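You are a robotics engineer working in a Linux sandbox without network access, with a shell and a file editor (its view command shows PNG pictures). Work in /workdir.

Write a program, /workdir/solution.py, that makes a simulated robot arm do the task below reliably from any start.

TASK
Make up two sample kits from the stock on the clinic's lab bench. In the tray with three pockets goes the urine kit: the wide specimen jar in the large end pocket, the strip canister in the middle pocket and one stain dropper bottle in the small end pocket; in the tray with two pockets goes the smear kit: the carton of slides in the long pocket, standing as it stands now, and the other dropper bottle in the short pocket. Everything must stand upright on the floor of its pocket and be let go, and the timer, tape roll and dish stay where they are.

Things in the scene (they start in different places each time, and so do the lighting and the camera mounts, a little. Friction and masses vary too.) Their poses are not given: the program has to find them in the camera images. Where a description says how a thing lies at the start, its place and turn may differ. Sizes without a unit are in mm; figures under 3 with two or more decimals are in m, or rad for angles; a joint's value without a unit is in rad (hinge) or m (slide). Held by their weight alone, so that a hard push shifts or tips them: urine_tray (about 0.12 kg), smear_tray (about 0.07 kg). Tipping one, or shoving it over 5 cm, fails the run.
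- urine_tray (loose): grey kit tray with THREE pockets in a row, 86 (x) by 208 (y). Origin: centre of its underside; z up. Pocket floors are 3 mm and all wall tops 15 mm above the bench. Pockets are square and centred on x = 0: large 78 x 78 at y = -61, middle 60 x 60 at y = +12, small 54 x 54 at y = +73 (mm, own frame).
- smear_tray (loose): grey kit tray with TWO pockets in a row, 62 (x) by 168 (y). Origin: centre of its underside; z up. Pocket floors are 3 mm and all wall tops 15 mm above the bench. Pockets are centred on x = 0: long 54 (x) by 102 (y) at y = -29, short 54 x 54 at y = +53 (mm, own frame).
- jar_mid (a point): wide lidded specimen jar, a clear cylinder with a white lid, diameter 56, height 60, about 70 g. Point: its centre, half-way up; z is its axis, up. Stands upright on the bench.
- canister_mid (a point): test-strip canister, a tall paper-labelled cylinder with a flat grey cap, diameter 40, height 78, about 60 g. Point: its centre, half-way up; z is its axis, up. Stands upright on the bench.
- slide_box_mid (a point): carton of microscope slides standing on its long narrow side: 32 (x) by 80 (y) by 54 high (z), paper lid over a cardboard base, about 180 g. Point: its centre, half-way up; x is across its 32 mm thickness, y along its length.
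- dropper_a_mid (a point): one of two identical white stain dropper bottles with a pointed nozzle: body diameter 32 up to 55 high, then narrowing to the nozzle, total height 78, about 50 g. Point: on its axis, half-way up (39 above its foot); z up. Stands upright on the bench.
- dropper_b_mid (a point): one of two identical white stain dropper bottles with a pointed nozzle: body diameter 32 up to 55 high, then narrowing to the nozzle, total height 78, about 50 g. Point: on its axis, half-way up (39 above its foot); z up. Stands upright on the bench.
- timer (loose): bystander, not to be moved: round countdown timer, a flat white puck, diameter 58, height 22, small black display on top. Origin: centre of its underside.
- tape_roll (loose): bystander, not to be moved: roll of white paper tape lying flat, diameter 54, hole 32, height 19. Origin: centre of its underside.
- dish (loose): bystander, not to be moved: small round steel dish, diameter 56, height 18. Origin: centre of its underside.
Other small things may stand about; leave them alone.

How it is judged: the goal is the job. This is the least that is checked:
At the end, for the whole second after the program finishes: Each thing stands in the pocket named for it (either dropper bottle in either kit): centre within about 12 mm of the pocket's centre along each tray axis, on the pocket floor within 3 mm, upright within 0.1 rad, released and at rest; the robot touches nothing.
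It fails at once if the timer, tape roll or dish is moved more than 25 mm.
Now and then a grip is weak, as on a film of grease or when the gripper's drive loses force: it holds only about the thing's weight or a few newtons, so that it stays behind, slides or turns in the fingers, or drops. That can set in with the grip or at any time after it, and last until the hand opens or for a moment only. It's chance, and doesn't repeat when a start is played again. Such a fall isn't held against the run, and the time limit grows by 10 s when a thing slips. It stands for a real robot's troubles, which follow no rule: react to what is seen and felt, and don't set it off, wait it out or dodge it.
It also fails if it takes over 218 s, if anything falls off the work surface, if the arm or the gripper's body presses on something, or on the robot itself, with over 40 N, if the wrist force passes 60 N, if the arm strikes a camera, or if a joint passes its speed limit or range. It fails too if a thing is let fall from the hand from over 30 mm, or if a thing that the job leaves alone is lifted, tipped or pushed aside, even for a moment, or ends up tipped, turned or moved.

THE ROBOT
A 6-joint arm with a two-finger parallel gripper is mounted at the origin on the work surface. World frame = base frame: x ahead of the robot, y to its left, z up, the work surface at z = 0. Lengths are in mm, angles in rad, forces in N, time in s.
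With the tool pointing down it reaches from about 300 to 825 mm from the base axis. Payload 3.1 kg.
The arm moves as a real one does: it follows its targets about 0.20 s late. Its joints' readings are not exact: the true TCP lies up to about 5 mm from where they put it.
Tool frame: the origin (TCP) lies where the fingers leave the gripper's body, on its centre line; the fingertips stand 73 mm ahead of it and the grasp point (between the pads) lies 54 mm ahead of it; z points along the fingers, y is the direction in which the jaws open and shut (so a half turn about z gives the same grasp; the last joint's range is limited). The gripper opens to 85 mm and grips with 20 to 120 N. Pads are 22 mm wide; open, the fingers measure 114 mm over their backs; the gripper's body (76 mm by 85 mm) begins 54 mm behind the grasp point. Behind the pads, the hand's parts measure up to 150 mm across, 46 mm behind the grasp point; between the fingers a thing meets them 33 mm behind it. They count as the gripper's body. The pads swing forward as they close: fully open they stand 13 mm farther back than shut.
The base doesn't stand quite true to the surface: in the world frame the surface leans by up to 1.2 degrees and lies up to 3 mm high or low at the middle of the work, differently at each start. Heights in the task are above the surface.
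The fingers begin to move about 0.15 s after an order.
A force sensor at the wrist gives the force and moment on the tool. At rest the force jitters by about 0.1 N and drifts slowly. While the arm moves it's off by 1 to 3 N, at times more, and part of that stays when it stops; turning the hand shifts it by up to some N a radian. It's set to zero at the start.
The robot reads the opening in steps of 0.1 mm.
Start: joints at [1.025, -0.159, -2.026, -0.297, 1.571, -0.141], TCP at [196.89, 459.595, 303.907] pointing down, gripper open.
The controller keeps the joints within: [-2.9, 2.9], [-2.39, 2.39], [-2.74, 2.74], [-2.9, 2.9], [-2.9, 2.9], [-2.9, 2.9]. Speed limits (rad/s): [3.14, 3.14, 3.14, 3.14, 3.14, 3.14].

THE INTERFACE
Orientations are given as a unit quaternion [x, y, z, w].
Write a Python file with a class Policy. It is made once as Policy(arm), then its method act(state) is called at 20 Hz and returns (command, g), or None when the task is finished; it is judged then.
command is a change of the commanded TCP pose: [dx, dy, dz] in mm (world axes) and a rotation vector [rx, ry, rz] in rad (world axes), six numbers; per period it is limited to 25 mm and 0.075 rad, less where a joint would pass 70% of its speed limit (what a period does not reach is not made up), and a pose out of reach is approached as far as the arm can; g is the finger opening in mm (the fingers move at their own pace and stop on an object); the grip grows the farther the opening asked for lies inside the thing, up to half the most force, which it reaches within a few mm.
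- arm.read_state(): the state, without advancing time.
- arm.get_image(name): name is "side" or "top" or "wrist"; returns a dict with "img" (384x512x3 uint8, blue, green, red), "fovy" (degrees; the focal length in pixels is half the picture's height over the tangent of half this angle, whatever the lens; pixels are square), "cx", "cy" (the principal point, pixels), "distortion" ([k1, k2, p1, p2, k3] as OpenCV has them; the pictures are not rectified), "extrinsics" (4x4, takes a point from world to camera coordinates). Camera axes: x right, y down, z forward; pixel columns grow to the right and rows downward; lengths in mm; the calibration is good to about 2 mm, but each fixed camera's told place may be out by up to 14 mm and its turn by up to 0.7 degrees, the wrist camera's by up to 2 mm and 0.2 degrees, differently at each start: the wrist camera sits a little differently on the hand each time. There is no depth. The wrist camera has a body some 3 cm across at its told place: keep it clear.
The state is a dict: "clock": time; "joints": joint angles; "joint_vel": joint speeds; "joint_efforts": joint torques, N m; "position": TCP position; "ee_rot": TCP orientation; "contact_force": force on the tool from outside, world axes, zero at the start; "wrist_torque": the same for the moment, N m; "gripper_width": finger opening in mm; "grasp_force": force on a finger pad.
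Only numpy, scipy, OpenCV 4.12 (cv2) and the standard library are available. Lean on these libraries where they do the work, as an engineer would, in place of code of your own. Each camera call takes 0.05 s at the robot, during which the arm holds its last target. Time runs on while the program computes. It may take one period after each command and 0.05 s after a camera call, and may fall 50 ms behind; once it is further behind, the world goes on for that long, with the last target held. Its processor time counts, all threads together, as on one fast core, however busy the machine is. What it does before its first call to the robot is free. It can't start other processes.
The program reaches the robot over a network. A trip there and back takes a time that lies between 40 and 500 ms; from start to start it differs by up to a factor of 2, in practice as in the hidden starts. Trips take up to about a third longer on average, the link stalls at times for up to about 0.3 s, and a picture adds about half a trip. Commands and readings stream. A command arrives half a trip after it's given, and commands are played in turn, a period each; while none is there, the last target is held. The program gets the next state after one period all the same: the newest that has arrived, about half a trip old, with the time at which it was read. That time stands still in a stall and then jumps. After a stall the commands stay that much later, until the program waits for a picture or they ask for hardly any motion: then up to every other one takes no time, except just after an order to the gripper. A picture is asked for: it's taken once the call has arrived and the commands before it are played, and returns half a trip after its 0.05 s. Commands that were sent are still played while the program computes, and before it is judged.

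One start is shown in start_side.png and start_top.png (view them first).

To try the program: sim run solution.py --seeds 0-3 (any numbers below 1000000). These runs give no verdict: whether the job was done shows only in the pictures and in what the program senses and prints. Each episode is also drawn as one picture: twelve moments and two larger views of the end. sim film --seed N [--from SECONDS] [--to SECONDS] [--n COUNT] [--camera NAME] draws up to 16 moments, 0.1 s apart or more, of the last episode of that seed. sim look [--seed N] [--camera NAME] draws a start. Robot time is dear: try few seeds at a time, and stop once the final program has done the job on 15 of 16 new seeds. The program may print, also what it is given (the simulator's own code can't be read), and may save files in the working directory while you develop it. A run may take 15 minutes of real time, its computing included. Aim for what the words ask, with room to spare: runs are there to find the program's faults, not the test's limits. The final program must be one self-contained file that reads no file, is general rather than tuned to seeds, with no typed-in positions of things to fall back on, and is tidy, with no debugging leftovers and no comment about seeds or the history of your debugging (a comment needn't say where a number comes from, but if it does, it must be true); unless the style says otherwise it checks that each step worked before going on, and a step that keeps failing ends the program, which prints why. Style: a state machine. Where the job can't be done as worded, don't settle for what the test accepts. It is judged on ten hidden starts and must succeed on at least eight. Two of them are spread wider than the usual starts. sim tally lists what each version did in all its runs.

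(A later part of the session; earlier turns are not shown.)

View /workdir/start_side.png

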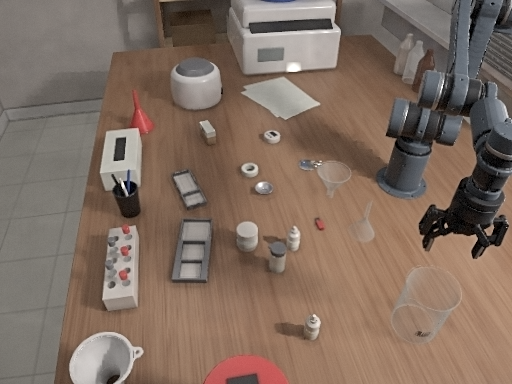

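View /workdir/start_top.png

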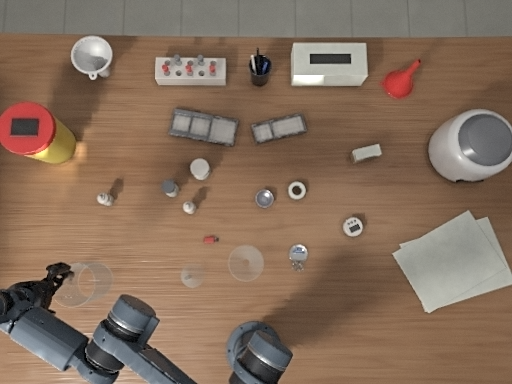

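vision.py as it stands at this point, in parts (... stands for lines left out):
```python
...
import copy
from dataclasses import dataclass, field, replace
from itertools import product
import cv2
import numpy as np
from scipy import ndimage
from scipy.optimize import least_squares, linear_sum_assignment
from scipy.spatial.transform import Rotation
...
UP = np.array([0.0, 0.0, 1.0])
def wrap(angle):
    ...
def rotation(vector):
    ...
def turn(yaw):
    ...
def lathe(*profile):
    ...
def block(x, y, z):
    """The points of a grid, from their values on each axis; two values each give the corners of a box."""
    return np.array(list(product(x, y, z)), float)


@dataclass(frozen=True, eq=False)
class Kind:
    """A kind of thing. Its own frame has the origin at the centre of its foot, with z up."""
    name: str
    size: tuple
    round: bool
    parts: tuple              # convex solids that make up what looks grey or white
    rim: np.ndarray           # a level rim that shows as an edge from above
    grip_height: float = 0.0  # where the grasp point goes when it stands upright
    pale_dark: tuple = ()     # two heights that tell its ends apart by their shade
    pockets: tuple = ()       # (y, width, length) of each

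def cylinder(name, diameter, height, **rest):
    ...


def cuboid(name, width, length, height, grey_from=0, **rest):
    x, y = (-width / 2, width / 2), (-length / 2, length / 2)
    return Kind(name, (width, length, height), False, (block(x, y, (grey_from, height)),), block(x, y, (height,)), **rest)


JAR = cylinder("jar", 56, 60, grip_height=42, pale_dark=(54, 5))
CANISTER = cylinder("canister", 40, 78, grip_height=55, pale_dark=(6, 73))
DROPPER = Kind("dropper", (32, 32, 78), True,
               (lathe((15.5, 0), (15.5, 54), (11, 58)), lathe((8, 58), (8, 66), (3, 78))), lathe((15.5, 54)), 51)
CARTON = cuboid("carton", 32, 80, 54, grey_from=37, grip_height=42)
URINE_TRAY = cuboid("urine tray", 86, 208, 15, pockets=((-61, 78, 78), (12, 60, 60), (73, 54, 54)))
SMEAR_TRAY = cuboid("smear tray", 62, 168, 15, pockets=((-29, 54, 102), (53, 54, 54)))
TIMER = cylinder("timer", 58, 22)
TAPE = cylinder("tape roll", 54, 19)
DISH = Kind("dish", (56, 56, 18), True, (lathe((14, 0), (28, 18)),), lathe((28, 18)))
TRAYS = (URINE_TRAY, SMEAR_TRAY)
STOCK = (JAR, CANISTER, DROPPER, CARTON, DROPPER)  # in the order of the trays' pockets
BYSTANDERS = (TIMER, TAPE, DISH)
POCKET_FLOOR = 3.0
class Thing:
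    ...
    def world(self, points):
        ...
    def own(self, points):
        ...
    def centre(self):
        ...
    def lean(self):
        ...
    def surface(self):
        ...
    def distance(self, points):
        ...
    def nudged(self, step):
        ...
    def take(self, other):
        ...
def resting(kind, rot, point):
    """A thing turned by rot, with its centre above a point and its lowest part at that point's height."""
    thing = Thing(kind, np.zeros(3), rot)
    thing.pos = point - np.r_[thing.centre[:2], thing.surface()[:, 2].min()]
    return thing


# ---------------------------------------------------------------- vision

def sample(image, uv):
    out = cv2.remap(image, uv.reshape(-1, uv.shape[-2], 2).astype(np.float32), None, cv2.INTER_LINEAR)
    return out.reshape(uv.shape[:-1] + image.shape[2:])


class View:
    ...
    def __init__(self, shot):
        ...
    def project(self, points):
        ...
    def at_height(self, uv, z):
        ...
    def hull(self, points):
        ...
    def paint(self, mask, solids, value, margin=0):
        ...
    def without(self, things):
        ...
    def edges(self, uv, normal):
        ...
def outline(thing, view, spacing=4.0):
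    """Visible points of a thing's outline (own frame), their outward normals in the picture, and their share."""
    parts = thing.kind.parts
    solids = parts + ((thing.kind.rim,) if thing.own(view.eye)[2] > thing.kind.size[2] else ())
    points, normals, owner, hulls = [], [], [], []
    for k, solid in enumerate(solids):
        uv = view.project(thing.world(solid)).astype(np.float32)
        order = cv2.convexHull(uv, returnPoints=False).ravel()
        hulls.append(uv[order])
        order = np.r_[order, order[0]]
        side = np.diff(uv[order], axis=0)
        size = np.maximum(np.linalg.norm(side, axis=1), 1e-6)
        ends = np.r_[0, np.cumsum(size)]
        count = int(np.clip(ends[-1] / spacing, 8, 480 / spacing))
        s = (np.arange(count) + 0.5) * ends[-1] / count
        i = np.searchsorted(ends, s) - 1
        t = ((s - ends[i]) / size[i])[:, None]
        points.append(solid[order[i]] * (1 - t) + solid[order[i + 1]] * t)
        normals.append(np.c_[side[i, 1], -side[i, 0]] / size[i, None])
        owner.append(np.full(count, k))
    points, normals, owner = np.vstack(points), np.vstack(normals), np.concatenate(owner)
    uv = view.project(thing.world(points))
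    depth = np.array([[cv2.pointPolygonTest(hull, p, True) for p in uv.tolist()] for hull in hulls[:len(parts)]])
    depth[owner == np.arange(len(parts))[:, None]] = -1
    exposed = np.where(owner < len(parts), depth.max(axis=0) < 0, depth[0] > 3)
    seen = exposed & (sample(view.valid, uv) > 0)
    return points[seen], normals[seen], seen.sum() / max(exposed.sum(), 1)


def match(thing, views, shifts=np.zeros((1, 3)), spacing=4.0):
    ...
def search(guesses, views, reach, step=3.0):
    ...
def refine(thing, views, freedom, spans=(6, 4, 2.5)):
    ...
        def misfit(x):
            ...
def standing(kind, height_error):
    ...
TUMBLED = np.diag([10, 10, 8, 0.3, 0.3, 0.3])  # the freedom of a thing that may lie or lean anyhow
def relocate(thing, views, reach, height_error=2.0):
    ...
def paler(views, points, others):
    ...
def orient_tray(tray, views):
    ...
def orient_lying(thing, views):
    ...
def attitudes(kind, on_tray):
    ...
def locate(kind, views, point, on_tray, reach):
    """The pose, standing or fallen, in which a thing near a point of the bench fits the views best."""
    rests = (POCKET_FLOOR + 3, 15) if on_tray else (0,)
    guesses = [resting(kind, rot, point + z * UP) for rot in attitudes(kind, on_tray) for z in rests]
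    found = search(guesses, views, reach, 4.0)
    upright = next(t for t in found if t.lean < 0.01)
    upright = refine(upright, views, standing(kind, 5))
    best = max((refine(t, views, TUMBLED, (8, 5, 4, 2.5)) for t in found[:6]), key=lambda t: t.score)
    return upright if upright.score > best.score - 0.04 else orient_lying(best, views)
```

```bash
cd /workdir; python3 - <<'E'
s=open('vision.py').read()
s=s.replace("""    pockets: tuple = ()       # (y, width, length) of each
""","""    bands: tuple = ()         # rings around its side that show as edges
    pockets: tuple = ()       # (y, width, length) of each
""")
s=s.replace("grip_height=42, pale_dark=(54, 5))","grip_height=36, pale_dark=(54, 5))")
s=s.replace("grip_height=55, pale_dark=(6, 73))","grip_height=53, pale_dark=(6, 73), bands=(lathe((19.7, 68)),))")
s=s.replace("grey_from=37, grip_height=42","grey_from=37, grip_height=36")
s=s.replace("""    parts = thing.kind.parts
    solids = parts + ((thing.kind.rim,) if thing.own(view.eye)[2] > thing.kind.size[2] else ())
""","""    parts, bands, eye = thing.kind.parts, thing.kind.bands, thing.own(view.eye)
    solids = parts + bands + ((thing.kind.rim,) if eye[2] > thing.kind.size[2] else ())
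""")
s=s.replace("""    seen = exposed &""","""    on_band = (owner >= len(parts)) & (owner < len(parts) + len(bands))
    exposed &= ~on_band | ((points * (eye - points))[:, :2].sum(axis=1) > 0)
    seen = exposed &""")
s=s.replace("""    return upright if upright.score > best.score - 0.04 else orient_lying(best, views)
""","""    return upright if upright.score > best.score - 0.04 else orient_lying(levelled(best), views)
""")
s=s.replace("""# ---------------------------------------------------------------- vision
""",'''def upmost(thing):
    """The direction, in a thing's own frame, that is up when it rests flat on what is now its lowest side."""
    up = thing.rot[2]
    if thing.kind.round and abs(up[2]) < 0.75:
        return np.r_[up[:2], 0] / np.linalg.norm(up[:2])
    axis = np.abs(up).argmax()
    return np.eye(3)[axis] * np.sign(up[axis])


def levelled(thing, tolerance=0.13):
    """A thing that nearly rests flat, turned so that it does."""
    swing = np.cross(thing.rot @ upmost(thing), UP)
    sine = np.linalg.norm(swing)
    return thing.nudged(np.r_[0, 0, 0, swing * np.arcsin(sine) / sine]) if 0 < sine < tolerance else thing


# ---------------------------------------------------------------- vision
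''')
s+='''

def identify(top, pixel, offset, views):
    """The best fit of each loose kind to whatever stands at a pixel of the top picture."""
    fits = {}
    for kind in dict.fromkeys(STOCK + BYSTANDERS):
        grey_middle = np.vstack(kind.parts)[:, 2].mean()
        pos = top.at_height(pixel, grey_middle) - grey_middle * UP + offset
        guesses = [Thing(kind, pos, turn(yaw)) for yaw in ([0] if kind.round else np.arange(0, np.pi, np.pi / 12))]
        fits[kind] = refine(search(guesses, views, 15)[0], views, standing(kind, 4))
    return fits


def shift_in_hand(before, after, thing):
    """By how many pixels a held thing's edges have moved between two wrist pictures; it was seen in the first."""
    mask = np.zeros_like(before.valid)
    before.paint(mask, [thing.surface()], 1)
    v, u = np.nonzero(mask & before.valid)
    a, b = (np.tanh(np.abs(view.slopes[..., 3]) / 0.04) for view in (before, after))
    shifts = np.arange(-40, 16)
    likeness = [np.corrcoef(a[v, u], b[np.clip(v + shift, 0, len(b) - 1), u])[0, 1] for shift in shifts]
    return abs(shifts[np.argmax(likeness)]) if max(likeness) > 0.25 else np.inf


# ---------------------------------------------------------------- the bench as a whole

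MAP_STEP = 3.0
MAP_XY = np.stack(np.meshgrid(np.arange(0, 990, MAP_STEP), np.arange(-780, 780, MAP_STEP), indexing="ij"), axis=-1)
MAP_RADIUS = np.linalg.norm(MAP_XY, axis=-1)


def ground_map(view, image, z, offset=np.zeros(3)):
    """A picture laid out on the plane at height z, on the grid MAP_XY."""
    return sample(image, view.project(np.insert(MAP_XY, 2, z, axis=-1) - offset))


def rough_trays(top):
    """Both trays as the top camera places them; which end is which stays open."""
    grey = ground_map(top, top.grey, 12)
    around = np.stack(np.meshgrid(*[np.arange(-42, 43) * MAP_STEP] * 2, indexing="ij"), axis=-1)
    allowed, trays = (MAP_RADIUS > 330) & (MAP_RADIUS < 810) & (MAP_XY[..., 0] > 250), []
    for kind in TRAYS:
        fits = []
        for yaw in np.arange(-np.pi / 2, np.pi / 2, np.pi / 24):
            out = (np.abs(around @ turn(yaw)[:2, :2]) - np.array(kind.size[:2]) / 2).max(axis=-1)
            body, border = out < 0, (out > 3) & (out < 15)
            fit = cv2.filter2D(grey, -1, (body / body.sum() - border / border.sum()).astype(np.float32)) * allowed
            fits.append(Thing(kind, np.r_[MAP_XY.reshape(-1, 2)[fit.argmax()], 0], turn(yaw), fit.max()))
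        trays.append(refine(max(fits, key=lambda t: t.score), [top], standing(kind, 0.01)))
        allowed &= trays[-1].distance(np.insert(MAP_XY, 2, 5, axis=-1)) > 20
    return trays


def grey_spots(view, known, offset=np.zeros(3)):
    """The pixels at which a small grey or white thing stands within reach, apart from the known things."""
    grey = view.grey * view.valid
    margin = int(np.ceil(6 * view.K[0, 0] / view.eye[2]))
    view.paint(grey, [thing.surface() - offset for thing in known], 0, margin)
    solid = ndimage.binary_fill_holes(ground_map(view, grey, 30) > 0.42).astype(np.float32)
    blob = cv2.GaussianBlur(solid, (0, 0), 14 / MAP_STEP) - cv2.GaussianBlur(solid, (0, 0), 40 / MAP_STEP)
    labels = ndimage.label(solid)[0]
    small = np.bincount(labels.ravel())[labels] * MAP_STEP ** 2 < 15000
    in_reach = (MAP_RADIUS > 300) & (MAP_RADIUS < 825) & (MAP_XY[..., 0] > 220)
    peaks = (blob == ndimage.maximum_filter(blob, 11)) & (blob > 0.15) & small & in_reach
    return view.project(np.insert(MAP_XY[peaks], 2, 30, axis=-1))


class Bench:
    """The surface, the known things on it, and the unknown clutter around them."""

    def __init__(self, things, top, offset):
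        self.things, self.top_offset = things, offset
        self.trays = [t for t in things if t.kind.pockets]
        self.middle = np.mean([t.pos[:2] for t in things], axis=0)
        weight = np.array([1 / 1.5 if t.kind.pockets else 1 / 3 if t.kind in STOCK else 1 / 8 for t in things])
        rows = np.array([np.r_[t.pos[:2] - self.middle, 1] for t in things]) * weight[:, None]
        heights = np.array([t.pos[2] for t in things]) * weight
        self.plane = np.linalg.lstsq(np.vstack([rows, np.diag([80, 80, 0])]), np.r_[heights, 0, 0, 0], rcond=None)[0]
        foreign = ((cv2.GaussianBlur(top.grey, (0, 0), 1.2) > 0.27) | (top.warmth > 1.5)).astype(np.uint8)
        top.paint(foreign, [t.surface() - offset for t in things], 0, 4)
        labels = ndimage.label(ndimage.binary_opening(ground_map(top, foreign, 0, offset), np.ones((3, 3))))[0]
        large = np.bincount(labels.ravel())[labels] * MAP_STEP ** 2 > 2000
        # Clutter has no known height: whatever is wide is taken to be tall.
        self.clutter = [(ndimage.distance_transform_edt(~mask).astype(np.float32) * MAP_STEP, height)
                        for mask, height in (((labels > 0) & large, 140), (labels > 0, 20))]

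    def height(self, points):
        return (points[..., :2] - self.middle) @ self.plane[:2] + self.plane[2]

    def under(self, point):
        return np.r_[point[:2], self.height(point)]

    def others(self, thing):
        return [t for t in self.things if t is not thing]

    def clutter_distance(self, points):
        cell = np.clip(np.rint((points[..., :2] - MAP_XY[0, 0]) / MAP_STEP).astype(int), 0, np.array(MAP_RADIUS.shape) - 1)
        return np.min([np.maximum(gap[cell[..., 0], cell[..., 1]], points[..., 2] - height)
                       for gap, height in self.clutter], axis=0)

    def room(self, points, but=None):
        """The least distance of each set of points (last but one axis) from everything except one thing."""
        gap = self.clutter_distance(points)
        low, high = points.reshape(-1, 3).min(axis=0), points.reshape(-1, 3).max(axis=0)
        for thing in self.others(but):
            if np.linalg.norm(np.clip(thing.centre, low, high) - thing.centre) < 60 + max(thing.kind.size) / 2:
                gap = np.minimum(gap, thing.distance(points))
        return gap.min(axis=-1)

    def near_tray(self, point):
        return any(tray.distance(self.under(point) + 5 * UP) < 40 for tray in self.trays)
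'''
open('vision.py','w').write(s)
E
cat > robot.py <<'E'


# ---------------------------------------------------------------- arm and hand

PERIOD = 0.05
GRASP_POINT = 54.0
OPEN = 85.0
SHOULDER, UPPER_ARM, FOREARM, SIDE_OFFSET, WRIST_LINK, HAND_LINK = 234.2, 338.0, 356.4, 70.3, 207.6, 159.9
LINK_RADIUS = 55.0
DOWN = np.diag([1.0, -1.0, -1.0])


def pose_of(point, yaw, tilt=(0.0, 0.0)):
    """A hand pose: the grasp point, the tilt from pointing down (rotation vector, x and y), and the yaw."""
    return np.r_[point, tilt, yaw].astype(float)


def pose_from(rot, point):
    """The hand pose with this rotation and grasp point, its yaw within half a turn of the last joint's zero."""
    axis = np.cross(-UP, rot[:, 2])
    sine = np.linalg.norm(axis)
    tilt = axis * np.arctan2(sine, -rot[2, 2]) / max(sine, 1e-9)
    level, zero = rotation(-tilt) @ rot, base_angle(point)
    return pose_of(point, zero + wrap(np.arctan2(level[1, 0], level[0, 0]) - zero), tilt[:2])


def tool_rotation(pose):
    return rotation([pose[3], pose[4], 0]) @ turn(pose[5]) @ DOWN


def tcp(pose):
    return pose[:3] - GRASP_POINT * tool_rotation(pose)[:, 2]


def raised(pose, height):
    return pose + np.r_[0, 0, height, 0, 0, 0]


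def base_angle(point):
    return np.arctan2(point[1], point[0]) - np.arcsin(SIDE_OFFSET / max(np.hypot(*point[:2]), SIDE_OFFSET))


def wrist_link(pose):
    """Points along the link between the fourth and fifth joints, or None if the pose is out of easy reach."""
    rot = tool_rotation(pose)
    outer = pose[:3] - (GRASP_POINT + HAND_LINK) * rot[:, 2]
    outward = turn(base_angle(outer))[:, 0]
    pitch = np.arctan2(-rot[2, 2], rot[:, 2] @ outward)
    link = np.sin(pitch) * outward + np.cos(pitch) * UP
    inner = outer - WRIST_LINK * link
    span = np.hypot(inner @ outward, inner[2] - SHOULDER)
    last_joint = np.arccos(np.clip(link @ rot[:, 0], -1, 1))
    if last_joint < 2.7 and inner @ outward > 60 and 160 < span < 0.96 * (UPPER_ARM + FOREARM):
        return np.linspace(inner, outer, 6)
    return None


def fingertip(opening):
    """How far the fingertips stand ahead of the TCP."""
    return 73 - 13 * (opening / OPEN) ** 2


def hand_blocks(opening):
    """The parts of the hand that the wrist camera can see, as convex solids in the tool frame."""
    half, tip = opening / 2, fingertip(opening)
    solids = [block((-14, 14), (-45, 45), (-10, 0))]
    for s in (1, -1):
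        solids += [block((-12, 12), (s * (half - 2), s * (half + 15)), (tip - 38, tip + 2)),
                   block((-15, 15), (s * (half + 6), s * (half + 24)), (0, tip - 28)),
                   np.vstack([block((-21, 21), (s * (half + 2), s * 77), (tip - 50, tip - 46)),
                              block((-21, 21), (s * 12, s * 77), (-25,))])]
    return solids


PALM = np.vstack([block((-19, -9, 0, 9, 19), (-12, 0, 12), (21,)), block((-38, -19, 19, 38), (-42, 0, 42), (0,))])
CAMERA = block((-17, 17), (-17, 17), (-17, 17))


def hand_points(opening, camera):
    """Points on the outside of the hand and its camera, in the tool frame but measured from the grasp point."""
    half, tip = opening / 2, fingertip(opening)
    finger = [block((-11, 0, 11), (half, half + 7, half + 14.5), (tip,)), block((-11, 0, 11), (half + 14.5,), (tip - 14,))]
    finger += [block((-18, 0, 18), (y,), (z,)) for y, z in np.linspace((half + 16, tip - 28), (63 + half * 0.3, 8), 4)]
    finger = np.vstack(finger)
    body = block((-38, 38), (-42, 42), (-40, -80))
    return np.vstack([finger, finger * [1, -1, 1], PALM, body, CAMERA + camera]) - GRASP_POINT * UP


def placed(points, poses):
    """Points that move with the hand (measured from the grasp point), at each of several poses."""
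    return np.array([points @ tool_rotation(pose).T + pose[:3] for pose in poses])


def bezier(*controls, count=24):
    """Poses along a Bezier curve."""
    points = np.repeat(np.array(controls, float)[:, None], count, axis=1)
    t = np.linspace(0, 1, count)[:, None]
    while len(points) > 1:
        points = points[:-1] * (1 - t) + points[1:] * t
    return points[0]


# ---------------------------------------------------------------- planning

HOVER = 130.0  # height of the grasp point at which the empty hand clears all the stock
STAGE = 35.0   # height above its place from which a thing is set down; the pads then still flank its top


@dataclass
class Grasp:
    pose: np.ndarray
    opening: float
    width: float         # of the thing between the pads
    held: Thing          # in the tool frame, measured from the grasp point
    next_up: np.ndarray  # the direction in the thing's frame that is to point up when it is set down
    room: float = 0.0
    merit: float = 0.0

    def thing_at(self, pose):
        rot = tool_rotation(pose)
        return Thing(self.held.kind, pose[:3] + rot @ self.held.pos, rot @ self.held.rot)

    def pose_for(self, thing):
        rot = thing.rot @ self.held.rot.T
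        return pose_from(rot, thing.pos - rot @ self.held.pos)


def make_grasp(thing, jaw, approach, point, spare, next_up):
    """A grasp from its jaw axis, approach direction and grasp point, all in the thing's own frame."""
    tool = np.c_[np.cross(jaw, approach), jaw, approach]
    width = np.abs(jaw) @ thing.kind.size
    held = Thing(thing.kind, -point @ tool, tool.T)
    return Grasp(pose_from(thing.rot @ tool, thing.world(point)), width + spare, width, held, next_up)


def upright_grasps(thing):
    """Grasps from above, each with a handicap for being shallow or for opening narrowly."""
    spins = np.arange(0, 2 * np.pi, np.pi / 12) if thing.kind.round else (0, np.pi)
    for spin, extra, spare in product(spins, (0,) if thing.kind is DROPPER else (0, 7, 13), (22, 14)):
        spun = replace(thing, rot=thing.rot @ turn(spin))
        grasp = make_grasp(spun, np.eye(3)[0], -UP, (thing.kind.grip_height + extra) * UP, spare, UP)
        yield grasp, 0.2 * extra + 0.35 * (22 - spare)


def righting_grasps(thing):
    """Slanted grasps from which a fallen thing can be given a quarter turn towards standing."""
    up, x = upmost(thing), np.eye(3)[0]
    if thing.kind.round and abs(up[2]) < 0.5:
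        thing, up = replace(thing, rot=thing.rot @ turn(np.arctan2(up[1], up[0]) - np.pi / 2)), np.eye(3)[1]
    if abs(up[1]) > 0.5:
        turns = [(x, UP)]
    else:
        turns = [(UP if abs(up[0]) > 0.5 else x, side * np.eye(3)[1]) for side in (1, -1)]
    middle = (30 if thing.kind is DROPPER else thing.kind.size[2] / 2) * UP
    rises = (0,) if thing.kind.round and abs(up[1]) > 0.5 else (0, 8, 16)
    for (jaw, next_up), side, slant, shift, rise, back in product(turns, (1, -1), (0.45, 0.6, 0.78, 0.95), (0, 8, 16), rises, (3, 7, 11)):
        approach = -np.cos(slant) * up - np.sin(slant) * next_up
        grasp = make_grasp(thing, side * jaw, approach, middle + shift * next_up + rise * up - back * approach, 20, next_up)
        on_pad = back < fingertip(grasp.width) - GRASP_POINT - 5
        if on_pad and grasp.held.distance(PALM - GRASP_POINT * UP).min() > 3:
            yield grasp, 0.1 * (shift + rise + back) + 4 * abs(slant - 0.7)


class Planner:
    """Chooses grasps, places and routes that keep the hand and arm clear of what is on the bench."""

    def __init__(self, bench, camera):
        self.bench, self.camera = bench, camera

    def room(self, poses, points, but=None):
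        """Clearance of points that move with the hand, and of the wrist link, at each pose; -inf if out of reach."""
        links = [wrist_link(pose) for pose in poses]
        in_reach = np.array([link is not None for link in links])
        links = np.array([np.zeros((6, 3)) if link is None else link for link in links])
        world = placed(points, poses)
        gaps = (self.bench.room(world, but), 4 + (world[..., 2] - self.bench.height(world)).min(axis=-1),
                np.minimum(self.bench.room(links, but), links[..., 2].min(axis=-1) - 20) - LINK_RADIUS)
        return np.where(in_reach, np.min(gaps, axis=0), -np.inf)

    def grasps(self, thing, yaw, end_yaws):
        """The feasible grasps, the best first: roomy, and with little turning of the hand before and after."""
        options = list(upright_grasps(thing) if thing.lean < 0.7 else righting_grasps(thing))
        for opening in {grasp.opening for grasp, _ in options}:
            alike = [grasp for grasp, _ in options if grasp.opening == opening]
            for grasp, room in zip(alike, self.room([g.pose for g in alike], hand_points(opening, self.camera), thing)):
                grasp.room = room
        for grasp, handicap in options:
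            turning = abs(grasp.pose[5] - yaw) + min(abs(grasp.pose[5] - end) for end in end_yaws)
            grasp.merit = min(grasp.room, 12) + 0.05 * min(grasp.room, 30) - handicap - 0.8 * turning
        return sorted((grasp for grasp, _ in options if grasp.room > 0), key=lambda g: -g.merit)

    def best_place(self, thing, grasp, targets):
        """Of several poses for a grasped thing, the one that suits the hand best, with its merit."""
        poses = np.array([grasp.pose_for(target) for target in targets])
        room = self.room(poses, hand_points(grasp.opening, self.camera), thing)
        effort = np.linalg.norm(poses[:, 3:] - grasp.pose[3:], axis=1) + np.linalg.norm(poses[:, :3] - grasp.pose[:3], axis=1) / 100
        merit = np.where(room > 0, np.minimum(room, 15) - 1.5 * effort, -np.inf)
        return targets[merit.argmax()], merit.max()

    def free_places(self, thing, next_up):
        """Poses on free patches of the bench near a thing, with next_up pointing up."""
        spots = np.array([self.bench.under(p) for p in block(range(300, 720, 30), range(-450, 451, 30), (0,))])
        spots = spots[np.abs(np.linalg.norm(spots[:, :2], axis=1) - 540) < 130]
        gap = self.bench.room(spots[:, None] + 10 * UP, thing)
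        order = np.argsort(np.linalg.norm(spots - thing.centre, axis=1) + 10 * np.maximum(90 - gap, 0))
        rot = Rotation.align_vectors([UP], [next_up])[0].as_matrix()
        return [resting(thing.kind, turn(yaw) @ rot, spot)
                for spot in spots[order[:12:2]] for yaw in np.arange(0, 2 * np.pi, np.pi / 6)]

    def route(self, thing, grasp, goal):
        """A level path for a grasped thing to above its goal: low and around the other things if there is a way."""
        start, hand = grasp.pose, hand_points(grasp.width, self.camera)
        bends = [np.zeros(6)] + [np.r_[size * turn(a)[:, 0], 0, 0, 0] for size in (140, 280) for a in np.arange(8) * np.pi / 4]
        third, options = (goal - start) / 3, []
        curves = [bezier(start, start + third + a, goal - third + b, goal) for a, b in product(bends, bends)]
        for (lift, handicap), curve in product(((STAGE + 2, 0), (55, 200), (110, 450), (180, 900)), curves):
            length = np.linalg.norm(np.diff(curve[:, :3], axis=0), axis=1).sum()
            options.append((length + handicap, lift, curve))
        load = grasp.held.surface()
        for _, lift, curve in sorted(options, key=lambda option: option[0]):
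            path = curve.copy()
            path[:, 2] = max(start[2], goal[2]) + lift
            sagged = placed(load, path[::2]) - 18 * UP  # allows for the thing sliding down in the fingers
            if (self.bench.room(sagged, thing).min() > 1 and self.clears(path, load, thing, 12)
                    and self.clears(path, hand, thing, 10)):
                return path
        return None

    def clears(self, path, points, thing, margin):
        """Whether points that move with the hand keep a margin along a path, or at least what its ends have."""
        room = self.room(path, points, thing)
        return room.min() > max(0, min(margin, room[0] - 1, room[-1] - 1))


def viewpoints(targets):
    """Few places for the hand from which the wrist camera sees every target twice, in the order of a sweep."""
    grid = block(range(340, 721, 40), range(-480, 481, 40), (330,))
    grid = grid[np.abs(np.linalg.norm(grid[:, :2], axis=1) - 570) < 180]
    offset = targets[None, :, :2] - grid[:, None, :2]
    off_centre = (np.abs(offset) / [110, 190]).max(axis=-1)
    wanted, chosen, usable = np.full(len(targets), 2), [], np.ones(len(grid), bool)
    while len(chosen) < 9:
        gain = usable * (((off_centre < 1) * (1 - 0.1 * off_centre)) @ wanted)
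        if gain.max() <= 0:
            break
        chosen.append(grid[gain.argmax()])
        wanted = np.maximum(wanted - (off_centre[gain.argmax()] < 1), 0)
        usable &= np.linalg.norm(grid - chosen[-1], axis=1) > 110
    return sorted(chosen, key=lambda point: -point[1])


# ---------------------------------------------------------------- motion

class Robot:
    """Motion and sensing. The methods that take time are generators of one command per period."""

    def __init__(self, arm, state):
        self.arm, self.state, self.opening = arm, state, OPEN
        self.pose = self.reading()
        self.mount = None  # from the tool frame to the wrist camera's

    def reading(self):
        rot = Rotation.from_quat(self.state["ee_rot"]).as_matrix()
        return pose_from(rot, self.state["position"] + GRASP_POINT * rot[:, 2])

    @property
    def force(self):
        return np.array(self.state["contact_force"])

    def step(self, pose):
        shift = tcp(pose) - tcp(self.pose)
        swing = cv2.Rodrigues(tool_rotation(pose) @ tool_rotation(self.pose).T)[0].ravel()
        self.pose = pose
        return np.r_[shift, swing], self.opening

    def wait(self, seconds, until=lambda: False):
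        """Hold still; returns whether the condition came true."""
        for _ in range(round(seconds / PERIOD)):
            if until():
                return True
            yield self.step(self.pose)
        return until()

    def follow(self, path, speed, stop=lambda: False):
        """Move through poses with soft starts and ends; returns the poses not reached if stopped."""
        path = np.vstack([self.pose, path])
        legs = np.diff(path, axis=0)
        seconds = np.maximum(np.linalg.norm(legs[:, :3], axis=1) / speed, np.linalg.norm(legs[:, 3:], axis=1) / 1.2)
        times = np.r_[0, np.cumsum(seconds + 1e-6)]
        pace = np.convolve(np.ones(int(times[-1] / PERIOD) + 1), np.hanning(8)[1:-1])
        for t in np.cumsum(pace) / pace.sum() * times[-1]:
            if stop():
                return path[times >= min(t, times[-1])]
            yield self.step(np.array([np.interp(t, times, column) for column in path.T]))
        return path[:0]

    def settle(self):
        """Wait for the arm to come to rest; returns whether it did so at the commanded pose."""
        def arrived():
            error = np.abs(self.reading() - self.pose)
            return error[:3].max() < 4 and error[3:].max() < 0.03
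        yield from self.wait(0.3)
        yield from self.wait(2.0, lambda: arrived() and np.abs(self.state["joint_vel"]).max() < 0.03)
        return arrived()

    def trust_reading(self):
        """Take the commanded pose to be where the resting arm is."""
        self.pose = self.reading()

    def picture(self, camera):
        view = View(self.arm.get_image(camera))
        self.state = self.arm.read_state()
        return view

    def look(self):
        """A wrist picture, once the arm has caught up, with the hand masked out."""
        yield from self.wait(0.3)
        view = self.picture("wrist")
        if self.mount is None:
            tool = np.eye(4)
            tool[:3, :3], tool[:3, 3] = tool_rotation(self.reading()), self.state["position"]
            self.mount = view.E @ tool
        tool = np.linalg.inv(view.E) @ self.mount
        view.paint(view.valid, [b @ tool[:3, :3].T + tool[:3, 3] for b in hand_blocks(self.state["gripper_width"])], 0)
        return view

    def touch_down(self, floor, force_before):
        """Creep down until something pushes back or the grasp point is at the floor height; returns whether it did."""
        def pressed():
            return self.force[2] - force_before[2] > 2.5
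        while True:
            while self.pose[2] > floor and not pressed():
                yield self.step(raised(self.pose, -0.4))
            yield from self.wait(0.2 if pressed() else 0.5)
            if pressed() or self.pose[2] <= floor:
                return pressed()


# ---------------------------------------------------------------- the job

class Failure(Exception):
    """The job cannot go on; the message says why."""


@dataclass(eq=False)
class Job:
    """One thing and the pocket it belongs in."""
    thing: Thing
    tray: Thing
    pocket_y: float
    done: bool = False
    setbacks: int = 0

    def targets(self):
        pos = self.tray.world([0, self.pocket_y, POCKET_FLOOR])
        return [Thing(self.thing.kind, pos, self.tray.rot @ turn(spin)) for spin in (0, np.pi)]

    def fulfilled_by(self, thing):
        error = np.abs(self.tray.own(thing.pos) - [0, self.pocket_y, POCKET_FLOOR])
        square = thing.kind.round or abs(thing.rot[:, 1] @ self.tray.rot[:, 1]) > 0.95
        return error[:2].max() < 12.5 and error[2] < 8 and thing.lean < 0.1 and square


FREE_SPEED, CARRY_SPEED, NEAR_SPEED = 380.0, 190.0, 110.0  # mm/s
SEEN_ON_BENCH, SEEN_ON_TRAY = 0.6, 0.36                    # least scores at which a fit is believed
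MAX_SETBACKS = 6


class Policy:
    """The state machine. Each state is a generator of commands that returns the next state.

    survey -> choose -> sight -> grip -> lift -> carry -> lower -> release -> check -> choose ... -> inspect
    A step that did not work leads to find, which locates the thing afresh and returns to choose.
    """

    def __init__(self, arm):
        self.arm = arm
        self.robot = self.commands = self.home = self.bench = self.planner = None
        self.jobs, self.job = [], None
        self.grasp = self.target = self.route = self.grip_view = self.grip_width = None
        self.to_pocket = self.slipped = False

    def act(self, state):
        if self.robot is None:
            self.robot = Robot(self.arm, state)
            self.commands = self.run()
        self.robot.state = state
        return next(self.commands, None)

    def run(self):
        state = self.survey
        try:
            while state:
                state = yield from state()
            print("Both kits are made up.")
        except Failure as why:
            print(f"Stopped: {why}")

    # ---- helpers

    def setback(self, why):
        """Count a step that did not work, and give up if that keeps happening."""
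        self.job.setbacks += 1
        print(f"{self.robot.state['clock']:.0f} s: the {self.job.thing.kind.name} {why}")
        if self.job.setbacks > MAX_SETBACKS:
            raise Failure(f"too many setbacks with the {self.job.thing.kind.name}; at the last, it {why}")

    def grip_is_weak(self):
        state = self.robot.state
        return state["grasp_force"] < 25 or abs(state["gripper_width"] - self.grip_width) > 3

    def hand_is_empty(self):
        return self.robot.state["gripper_width"] < self.grip_width - 4 and self.robot.state["grasp_force"] < 2

    def moved_in_hand(self):
        view = yield from self.robot.look()
        return shift_in_hand(self.grip_view, view, self.grasp.thing_at(self.grasp.pose)) > 3

    def travel(self, goal):
        """Move the empty hand from one pose above the stock to another, higher up if something is in the way."""
        robot = self.robot
        path = np.linspace(robot.pose, goal, 20)
        if self.bench.room(placed(hand_points(OPEN, self.planner.camera), path[1:-1])).min() < 15:
            high = max(robot.pose[2], goal[2], 220)
            yield from robot.follow([raised(robot.pose, high - robot.pose[2])], FREE_SPEED)
            yield from robot.follow([raised(goal, high - goal[2])], FREE_SPEED)
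        yield from robot.follow([goal], FREE_SPEED)

    def hover(self, pose):
        """The pose straight above another at which the empty hand clears the stock."""
        lowest = placed(hand_points(OPEN, self.planner.camera), [pose])[0, :, 2].min() - pose[2]
        return raised(pose, max(0, self.bench.height(pose) + HOVER - 6 - lowest - pose[2]))

    def withdraw(self):
        """Open the fingers and take the hand straight out and up."""
        robot = self.robot
        robot.opening = self.grasp.opening
        if not (yield from robot.wait(2.5, lambda: robot.state["gripper_width"] > self.grasp.width + 8)):
            raise Failure("the fingers do not open")
        top = self.hover(robot.pose)
        back = np.r_[-0.4 * (top[2] - robot.pose[2]) * tool_rotation(robot.pose)[:, 2], 0, 0, 0]
        yield from robot.follow(bezier(robot.pose, robot.pose + back, top + back * [1, 1, 0, 0, 0, 0]), 1.5 * NEAR_SPEED)
        robot.opening = OPEN

    def view_of(self, point, height, aside=0.0):
        """Take a wrist picture from above a point of the bench, with the hand turned as little as it can be."""
        zero = base_angle(point)
        yaw = zero + np.clip(self.robot.pose[5] - zero, -2.0, 2.0)
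        place = self.bench.under(point) + turn(yaw) @ [-25, aside, height]
        radius = np.hypot(*place[:2])
        place[:2] *= np.clip(radius, 350, 790) / radius
        yield from self.travel(pose_of(place, yaw))
        return (yield from self.robot.look())

    def follow_trays(self, views, reach):
        """Update the place of each tray that the views show to have been shifted."""
        for tray in self.bench.trays:
            if max(outline(tray, view)[2] for view in views) > 0.6:
                fit = relocate(tray, views, reach, 0.5)
                if fit.score > 0.7 and np.abs(fit.surface() - tray.surface()).max() > 5:
                    tray.take(fit)

    def stands_in_pocket(self, job, view):
        fit = relocate(job.targets()[0], [view.without(self.bench.others(job.thing))], 12, 0.5)
        job.done = fit.score > SEEN_ON_TRAY and job.fulfilled_by(fit)
        if job.done:
            job.thing.take(fit)
        return job.done

    def search_around(self, point):
        """Look for the current thing around a point of the bench; returns whether it was found."""
        thing, bench, views = self.job.thing, self.bench, []
        for aside in (-65, 65):
            views.append((yield from self.view_of(point, 190, aside)))
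        self.follow_trays(views, 30)
        others = bench.others(thing)
        spots = [view.at_height(pixel, 20) for view in views for pixel in grey_spots(view, others)]
        spots += [tray.world([0, y, 0]) for tray in bench.trays for y, _, _ in tray.kind.pockets
                  if tray.distance(bench.under(point)) < 70]
        views, tried, fits = [view.without(others) for view in views], [], []
        for spot in sorted([point] + spots, key=lambda p: np.linalg.norm(p[:2] - point[:2])):
            spot = bench.under(spot)
            if len(tried) < 5 and bench.clutter_distance(spot) > 5 and all(np.linalg.norm(spot - p) > 28 for p in tried):
                tried.append(spot)
                fit = locate(thing.kind, views, spot, bench.near_tray(spot), 36)
                fits.append((fit.score - (SEEN_ON_TRAY if bench.near_tray(fit.centre) else SEEN_ON_BENCH), fit))
                if fit.score > 0.8:
                    break
        margin, fit = max(fits, key=lambda pair: pair[0], default=(0, None))
        if margin > 0:
            thing.take(fit)
        return margin > 0

    def plan(self, job):
        """A grasp for a job's thing and a pose to put it in: its pocket if it stands, else the open bench."""
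        thing, planner = job.thing, self.planner
        tray_yaw = np.arctan2(job.tray.rot[1, 1], job.tray.rot[0, 1])
        grasps = planner.grasps(thing, self.robot.pose[5], [wrap(tray_yaw), wrap(tray_yaw + np.pi)])
        options = []
        for grasp in grasps[:2] if thing.lean < 0.7 else grasps[:24:2]:
            targets = job.targets() if thing.lean < 0.7 else planner.free_places(thing, grasp.next_up)
            target, merit = planner.best_place(thing, grasp, targets)
            if np.isfinite(merit):
                options.append((grasp.merit + 0.5 * merit, grasp, target))
        return max(options, key=lambda option: option[0])[1:] if options else (None, None)

    # ---- states

    def survey(self):
        """Find the trays and the stock: roughly from the top camera, then closely with the wrist camera."""
        robot = self.robot
        top = robot.picture("top")
        yield from robot.look()
        self.home = raised(robot.pose, 50)
        rough = rough_trays(top)
        pixels = grey_spots(top, rough)
        points = [tray.world([0, y, 0]) for tray in rough for y in (-70, 70)] + [top.at_height(p, 30) for p in pixels]
        views = []
        for point in viewpoints(np.array(points)):
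            yield from robot.follow([pose_of(point, 0)], FREE_SPEED)
            views.append((yield from robot.look()))
        trays = [orient_tray(relocate(tray, views, 36, 10), views) for tray in rough]
        for tray in trays:
            if tray.score < SEEN_ON_BENCH:
                raise Failure(f"the {tray.kind.name} was not found")
        if len(pixels) < len(STOCK):
            raise Failure("fewer things were seen than the kits need")
        offset = np.mean([tray.pos - guess.pos for tray, guess in zip(trays, rough)], axis=0)
        fits = [identify(top, pixel, offset, views) for pixel in pixels]
        merit = [[2 * fit[kind].score - max(f.score for k, f in fit.items() if k is not kind) for fit in fits] for kind in STOCK]
        chosen = linear_sum_assignment(merit, maximize=True)[1]
        stock = [fits[i][kind] for i, kind in zip(chosen, STOCK)]
        for thing in stock:
            if thing.score < SEEN_ON_BENCH:
                raise Failure(f"no {thing.kind.name} was found")
        rest = [max((fit[kind] for kind in BYSTANDERS), key=lambda t: t.score) for i, fit in enumerate(fits) if i not in chosen]
        rest = [replace(thing, kind=TIMER) for thing in rest if thing.score > 0.75]  # each counts as the largest of them
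        self.bench = Bench(trays + stock + rest, top, offset)
        for thing in stock + rest:
            thing.take(refine(replace(thing, pos=self.bench.under(thing.pos)), views, standing(thing.kind, 0.5)))
        self.planner = Planner(self.bench, np.linalg.inv(robot.mount)[:3, 3])
        pockets = [(tray, y) for tray in trays for y, _, _ in tray.kind.pockets]
        cost = [[np.linalg.norm(thing.pos - tray.world([0, y, 0])) ** 2 if thing.kind is kind else np.inf for thing in stock]
                for kind, (tray, y) in zip(STOCK, pockets)]
        self.jobs = [Job(stock[i], *pocket) for i, pocket in zip(linear_sum_assignment(cost)[1], pockets)]
        yield from robot.wait(0.2)
        robot.trust_reading()
        return self.choose

    def choose(self):
        """Go to the next thing: one that has given trouble first, else the nearest that is easy to get at."""
        waiting = sorted((job for job in self.jobs if not job.done),
                         key=lambda job: (job is not self.job, np.linalg.norm(job.thing.pos[:2] - self.robot.pose[:2])))
        if not waiting:
            return self.inspect
        options = []
        for job in waiting:
            grasp, _ = self.plan(job)
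            if grasp:
                options.append((job, grasp))
                if grasp.room > 9 or job is self.job:
                    options = options[-1:]
                    break
        if not options:
            raise Failure(f"there is no room or reach to move the {waiting[0].thing.kind.name}")
        self.job, self.grasp = max(options, key=lambda option: option[1].room)
        self.robot.opening = self.grasp.opening
        yield from self.travel(self.hover(self.grasp.pose))
        return self.sight

    def sight(self):
        """Locate the thing from close by, and plan its move."""
        thing = self.job.thing
        view = (yield from self.robot.look()).without(self.bench.others(thing))
        if thing.lean < 0.01:
            fit = relocate(thing, [view], 12)
        else:
            fit = levelled(refine(thing, [view], TUMBLED * 0.15))
        if fit.score < (SEEN_ON_TRAY - 0.1 if self.bench.near_tray(thing.centre) else SEEN_ON_BENCH - 0.1):
            self.setback("is not where it was")
            return self.find
        thing.take(fit)
        self.grasp, self.target = self.plan(self.job)
        self.route = self.grasp and self.planner.route(thing, self.grasp, self.grasp.pose_for(self.target))
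        if self.route is None:
            self.setback("has no clear way to its place")
            self.job = None
            return self.choose
        self.to_pocket, self.slipped = thing.lean < 0.7, False
        return self.grip

    def grip(self):
        """Go down around the thing and close the fingers on it."""
        robot, grasp = self.robot, self.grasp
        robot.opening = grasp.opening
        above = self.hover(grasp.pose)
        if np.abs(above - robot.pose)[:2].max() > 8 or np.abs(above - robot.pose)[3:].max() > 0.1:
            yield from self.travel(above)
        free = robot.force

        def blocked():
            return robot.force[2] - free[2] > 8

        yield from robot.follow(bezier(robot.pose, above, above, grasp.pose), NEAR_SPEED, blocked)
        if blocked() or not (yield from robot.settle()) or blocked():
            robot.trust_reading()
            yield from self.withdraw()
            self.setback("could not be reached")
            return self.find
        robot.opening = grasp.width - 10
        yield from robot.wait(2.0, lambda: robot.state["grasp_force"] > 25 or robot.state["gripper_width"] < grasp.width - 6)
        self.grip_view = yield from robot.look()
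        self.grip_width = robot.state["gripper_width"]
        if abs(self.grip_width - grasp.width) > 5 or self.grip_is_weak():
            yield from self.withdraw()
            self.setback("was not gripped firmly")
            return self.choose if abs(self.grip_width - grasp.width) < 5 else self.find
        return self.lift

    def lift(self):
        """Raise the thing a little and see that it has come along."""
        robot = self.robot
        yield from robot.follow([raised(robot.pose, STAGE)], NEAR_SPEED, self.grip_is_weak)
        if (yield from self.moved_in_hand()) or self.grip_is_weak():
            self.setback("slipped as it was lifted")
            self.target, self.to_pocket, self.slipped = self.grasp.thing_at(self.grasp.pose), False, True
            return self.lower
        return self.carry

    def carry(self):
        """Take the thing to above its place. If the grip weakens over the open bench, put it down there."""
        robot, thing = self.robot, self.job.thing
        legs = [self.route[:1], self.route, [raised(self.grasp.pose_for(self.target), STAGE)]]
        for leg, speed in zip(legs, (NEAR_SPEED, CARRY_SPEED, NEAR_SPEED)):
            if np.abs(leg[-1] - robot.pose).max() < 8 and len(leg) == 1:
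                continue
            rest = yield from robot.follow(leg, speed, self.hand_is_empty if self.slipped else self.grip_is_weak)
            if len(rest) and not self.hand_is_empty():
                self.slipped = True
                here = self.grasp.thing_at(robot.pose)
                below = resting(thing.kind, here.rot, self.bench.under(here.centre))
                if self.bench.room(below.surface(), thing) > 10 and np.isfinite(self.planner.best_place(thing, self.grasp, [below])[1]):
                    self.setback("is loose in the fingers")
                    self.target, self.to_pocket = below, False
                    yield from robot.follow([raised(self.grasp.pose_for(below), STAGE)], NEAR_SPEED, self.hand_is_empty)
                    return self.lower
                yield from robot.follow(rest, speed, self.hand_is_empty)
            if self.hand_is_empty():
                return self.dropped
        return self.lower

    def lower(self):
        """Set the thing down by touch; all the way slowly if it may hang lower than it did."""
        robot, goal = self.robot, self.grasp.pose_for(self.target)
        self.slipped = self.slipped or (yield from self.moved_in_hand()) or self.grip_is_weak()
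        yield from robot.wait(0.1)
        if self.hand_is_empty():
            return self.dropped
        free = robot.force
        if self.slipped:
            yield from robot.follow([np.r_[goal[:2], robot.pose[2], goal[3:]]], NEAR_SPEED)
        else:
            yield from robot.follow([raised(goal, 8)], 0.7 * NEAR_SPEED, self.grip_is_weak)
        touched = yield from robot.touch_down(goal[2] - 9, free)
        contact = robot.reading()[2]
        self.slipped = self.slipped or self.grip_is_weak() or not touched or abs(contact - goal[2]) > 8.5
        if touched:
            yield robot.step(raised(robot.pose, max(0, contact - robot.pose[2] - 0.3)))
        return self.release

    def release(self):
        self.job.thing.take(self.target)
        yield from self.withdraw()
        return self.check if self.to_pocket and not self.slipped else self.find

    def dropped(self):
        self.job.thing.take(self.grasp.thing_at(self.robot.reading()))
        yield from self.withdraw()
        self.setback("fell from the fingers")
        return self.find

    def check(self):
        """See that the thing stands in its pocket."""
        view = yield from self.robot.look()
        self.follow_trays([view], 9)
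        if self.stands_in_pocket(self.job, view):
            return self.choose
        self.setback("is not seen standing in its pocket")
        return self.find

    def find(self):
        """Locate the thing, however it lies: where it was last, or else wherever the top camera sees something new."""
        job, bench = self.job, self.bench
        last = job.thing.centre
        self.robot.opening = OPEN
        found = yield from self.search_around(last)
        if not found:
            yield from self.travel(self.home)
            yield from self.robot.wait(0.3)
            top = self.robot.picture("top")
            spots = [bench.under(top.at_height(pixel, 20) + bench.top_offset)
                     for pixel in grey_spots(top, bench.others(job.thing), bench.top_offset)]
            spots = sorted((p for p in spots if bench.clutter_distance(p) > 10), key=lambda p: np.linalg.norm(p - last))
            for spot in spots[:2] + sorted((tray.pos for tray in bench.trays), key=lambda p: np.linalg.norm(p - last)):
                found = found or (yield from self.search_around(spot))
        if not found:
            raise Failure(f"the {job.thing.kind.name} cannot be found")
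        job.done = job.fulfilled_by(job.thing)
        return self.choose

    def inspect(self):
        """Look over both finished kits, in case something was knocked after it was checked."""
        for tray in sorted(self.bench.trays, key=lambda t: np.linalg.norm(t.pos - self.robot.pose[:3])):
            view = yield from self.view_of(tray.pos, 240)
            self.follow_trays([view], 9)
            for job in self.jobs:
                if job.tray is tray and not self.stands_in_pocket(job, view):
                    self.job = job
                    self.setback("is no longer seen standing in its pocket")
                    return self.find
        return None
E
cat > dev.py <<'E'


import pickle as _pk, time as _tm
np.set_printoptions(precision=2,suppress=True,linewidth=200)
_P=Policy; _rec=[]; _log=[]; _cur=['']
class _Arm:
    def __init__(s,a): s.a=a
    def read_state(s): return s.a.read_state()
    def get_image(s,n):
        im=s.a.get_image(n); _rec.append(dict(im,name=n,st=s.a.read_state(),tag=_cur[0])); return im
_sih=shift_in_hand
def shift_in_hand(*a):
    r=_sih(*a)
    if r>1: print('      shift',r,_cur[0])
    return r
_loc=locate
def locate(kind,views,point,on,reach):
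    r=_loc(kind,views,point,on,reach); print('      locate',kind.name,point,on,'->',r.centre,r.rot[:,2],round(r.score,2)); return r
_rel=relocate
def relocate(t,views,*a):
    r=_rel(t,views,*a)
    if not t.kind.pockets and _cur[0] in('check','inspect','sight'): _note.append('%s %s %s %.2f'%(_cur[0][:3],t.kind.name[:3],t.own(r.pos).round(1),r.score))
    return r
_note=[]
class Policy(_P):
    def __init__(s,arm): super().__init__(_Arm(arm))
    def act(s,st):
        _log.append(dict(st,tag=_cur[0]))
        r=super().act(st)
        if r is not None: r=s.inject(r)
        if r is None: _pk.dump((_rec,_log,[(t.kind.name,t.pos,t.rot) for t in s.bench.things] if s.bench else None),open('data/r_%d.pkl'%(_tm.time()*1000),'wb')); print('saved',int(_tm.time()*1000))
        return r
    def inject(s,r): return r
    def run(s):
        state=s.survey
        try:
            while state:
                n=_cur[0]=state.__name__; t0=s.robot.state['clock']
                state=yield from state()
                if n=='survey':
                    print('survey %.1f views %d plane'%(s.robot.state['clock'],len(_rec)-2),s.bench.plane*[1000,1000,1],'; '.join('%s %s %.2f'%(t.kind.name[:3],t.pos.round(0),t.score) for t in s.bench.things))
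                if n=='sight' and s.route is not None and s.grasp: _note.append('room %.0f open %d yaw %.1f lift %.0f len %.0f'%(s.grasp.room,s.grasp.opening,s.grasp.pose[5],s.route[0,2]-s.grasp.pose[2],np.linalg.norm(np.diff(s.route[:,:3],axis=0),axis=1).sum()))
                if n=='lower': _note.append('touch %.1f%s'%(s.robot.reading()[2]-s.grasp.pose_for(s.target)[2],' SLIPPED' if s.slipped else ''))
                if n in('check','find','inspect'): print('  %.0f %s:'%(s.robot.state['clock'],n),' | '.join(_note)); _note.clear()
            print("Both kits are made up.")
        except Failure as why: print('Stopped:',why,_note)
E
cat > mk.sh <<'E'
cat vision.py robot.py > solution.py; cat solution.py dev.py $1 > probe.py
E
sh mk.sh; sim run probe.py --seeds 12,18 || sim run probe.py --seeds 18
```

```text
seed 12: ran (89.87 s, 3.63 s of it while the program computed)
  peaks (forces smoothed over 0.04 s; joint_speed as a share of its limit): {'wrist_N': 18.41, 'joint_speed': 0.44}
  printed:
    survey 19.0 views 9 plane [ 6.15 -5.52  0.94] uri [ 650. -127.    3.] 0.98; sme [644. 117.   1.] 0.99; jar [497. -62.   1.] 0.93; can [538.  61.   1.] 0.92; dro [448.  53.   1.] 0.93; car [ 485. -235.    2.] 0.97; dro [517. 174.   0.] 0.93; tim [ 276. -134.    0.] 0.66; tim [387. 302.  -1.] 0.72; tim [494. 386.  -1.] 0.98; tim [ 524. -399.    3.] 0.70
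      33 check: sig car [-1.5 -0.8 -0.5] 0.99 | room 32 open 54 yaw -1.1 lift 39 len 363 | touch -0.5 | che car [ 1.3 -2.4 -0.1] 0.66
      46 check: sig can [-0.7 -1.7 -1.2] 0.91 | room 13 open 62 yaw -1.8 lift 44 len 208 | touch -1.0 | che can [ 1.2 -1.1 -0.1] 0.51
      60 check: sig jar [-1.8 -0.8 -1.5] 0.99 | room 30 open 78 yaw -1.8 lift 43 len 191 | touch -0.6 | che jar [ 0.9  0.5 -0.1] 0.58
      73 check: sig dro [-1.6 -1.5  0.1] 0.96 | room 41 open 54 yaw -1.8 lift 43 len 240 | touch 0.6 | che dro [1.8 1.2 0. ] 0.65
      85 check: sig dro [-1.4 -1.4 -0.2] 0.96 | room 41 open 54 yaw -1.8 lift 41 len 139 | touch 0.8 | che dro [ 0.   5.9 -0. ] 0.67
      88 inspect: ins car [-0.8  6.1 -0.1] 0.89 | ins dro [ 0.3  6.5 -0. ] 0.70 | ins jar [ 0.3  0.6 -0.1] 0.83 | ins can [ 0.6  0.3 -0. ] 0.46 | ins dro [2.5 1.7 0. ] 0.68
    Both kits are made up.
    saved 1799222572547
seed 18: ran (88.47 s, 3.92 s of it while the program computed)
  peaks (forces smoothed over 0.04 s; joint_speed as a share of its limit): {'wrist_N': 16.47, 'joint_speed': 0.44}
  printed:
    survey 19.3 views 9 plane [5.27 4.95 1.69] uri [688. -82.   2.] 1.00; sme [641. 170.   4.] 0.94; jar [ 631. -263.    1.] 0.99; can [ 463. -169.    1.] 0.89; dro [491. 211.   3.] 0.97; car [590. 376.   4.] 1.00; dro [ 314. -350.   -1.] 0.99; tim [ 274. -135.   -0.] 0.61; tim [374. 249.   2.] 0.64; tim [406.  25.   1.] 0.59; tim [473. -89.   1.] 0.93
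    26 s: the dropper was not gripped firmly
      41 check: sig dro [ 2.7 -0.6  0.2] 0.96 | room 41 open 54 yaw 1.3 lift 43 len 522 | sig dro [ 1.1 -0.4  0.2] 0.94 | room 41 open 54 yaw 1.3 lift 43 len 522 | touch 4.2 | che dro [ 3.  -1.3 -0. ] 0.56
          locate jar [ 674.98 -141.5     2.01] True -> [ 678.25 -142.38   34.69] [0. 0. 1.] 0.57
          locate jar [690.39 -70.14   2.45] True -> [699.99 -79.06  34.47] [ 0.22  0.98 -0.  ] 0.62
          locate jar [703.27 -10.52   2.81] True -> [665.56 -43.36  38.73] [0. 0. 1.] 0.06
      58 find: sig jar [ 3.6 -0.5 -0.8] 0.96 | room 31 open 78 yaw 1.3 lift 42 len 129 | touch 5.2 SLIPPED
      72 check: sig dro [ 2.3 -0.   0.1] 0.97 | room 41 open 54 yaw 1.6 lift 41 len 147 | touch 1.0 | che dro [ 2.9 -0.5 -0. ] 0.57
      87 check: sig car [ 2.2 -1.4 -1.6] 0.97 | room 31 open 54 yaw 2.7 lift 42 len 278 | touch -1.2 | che car [-2.5  6.1 -0.3] 0.82
    Stopped: there is no room or reach to move the jar []
    saved 1799222574148
seed 12 drawn, picture: /workdir/pics/film_10_12.png
seed 18 drawn, picture: /workdir/pics/film_10_18.png
2 run
```

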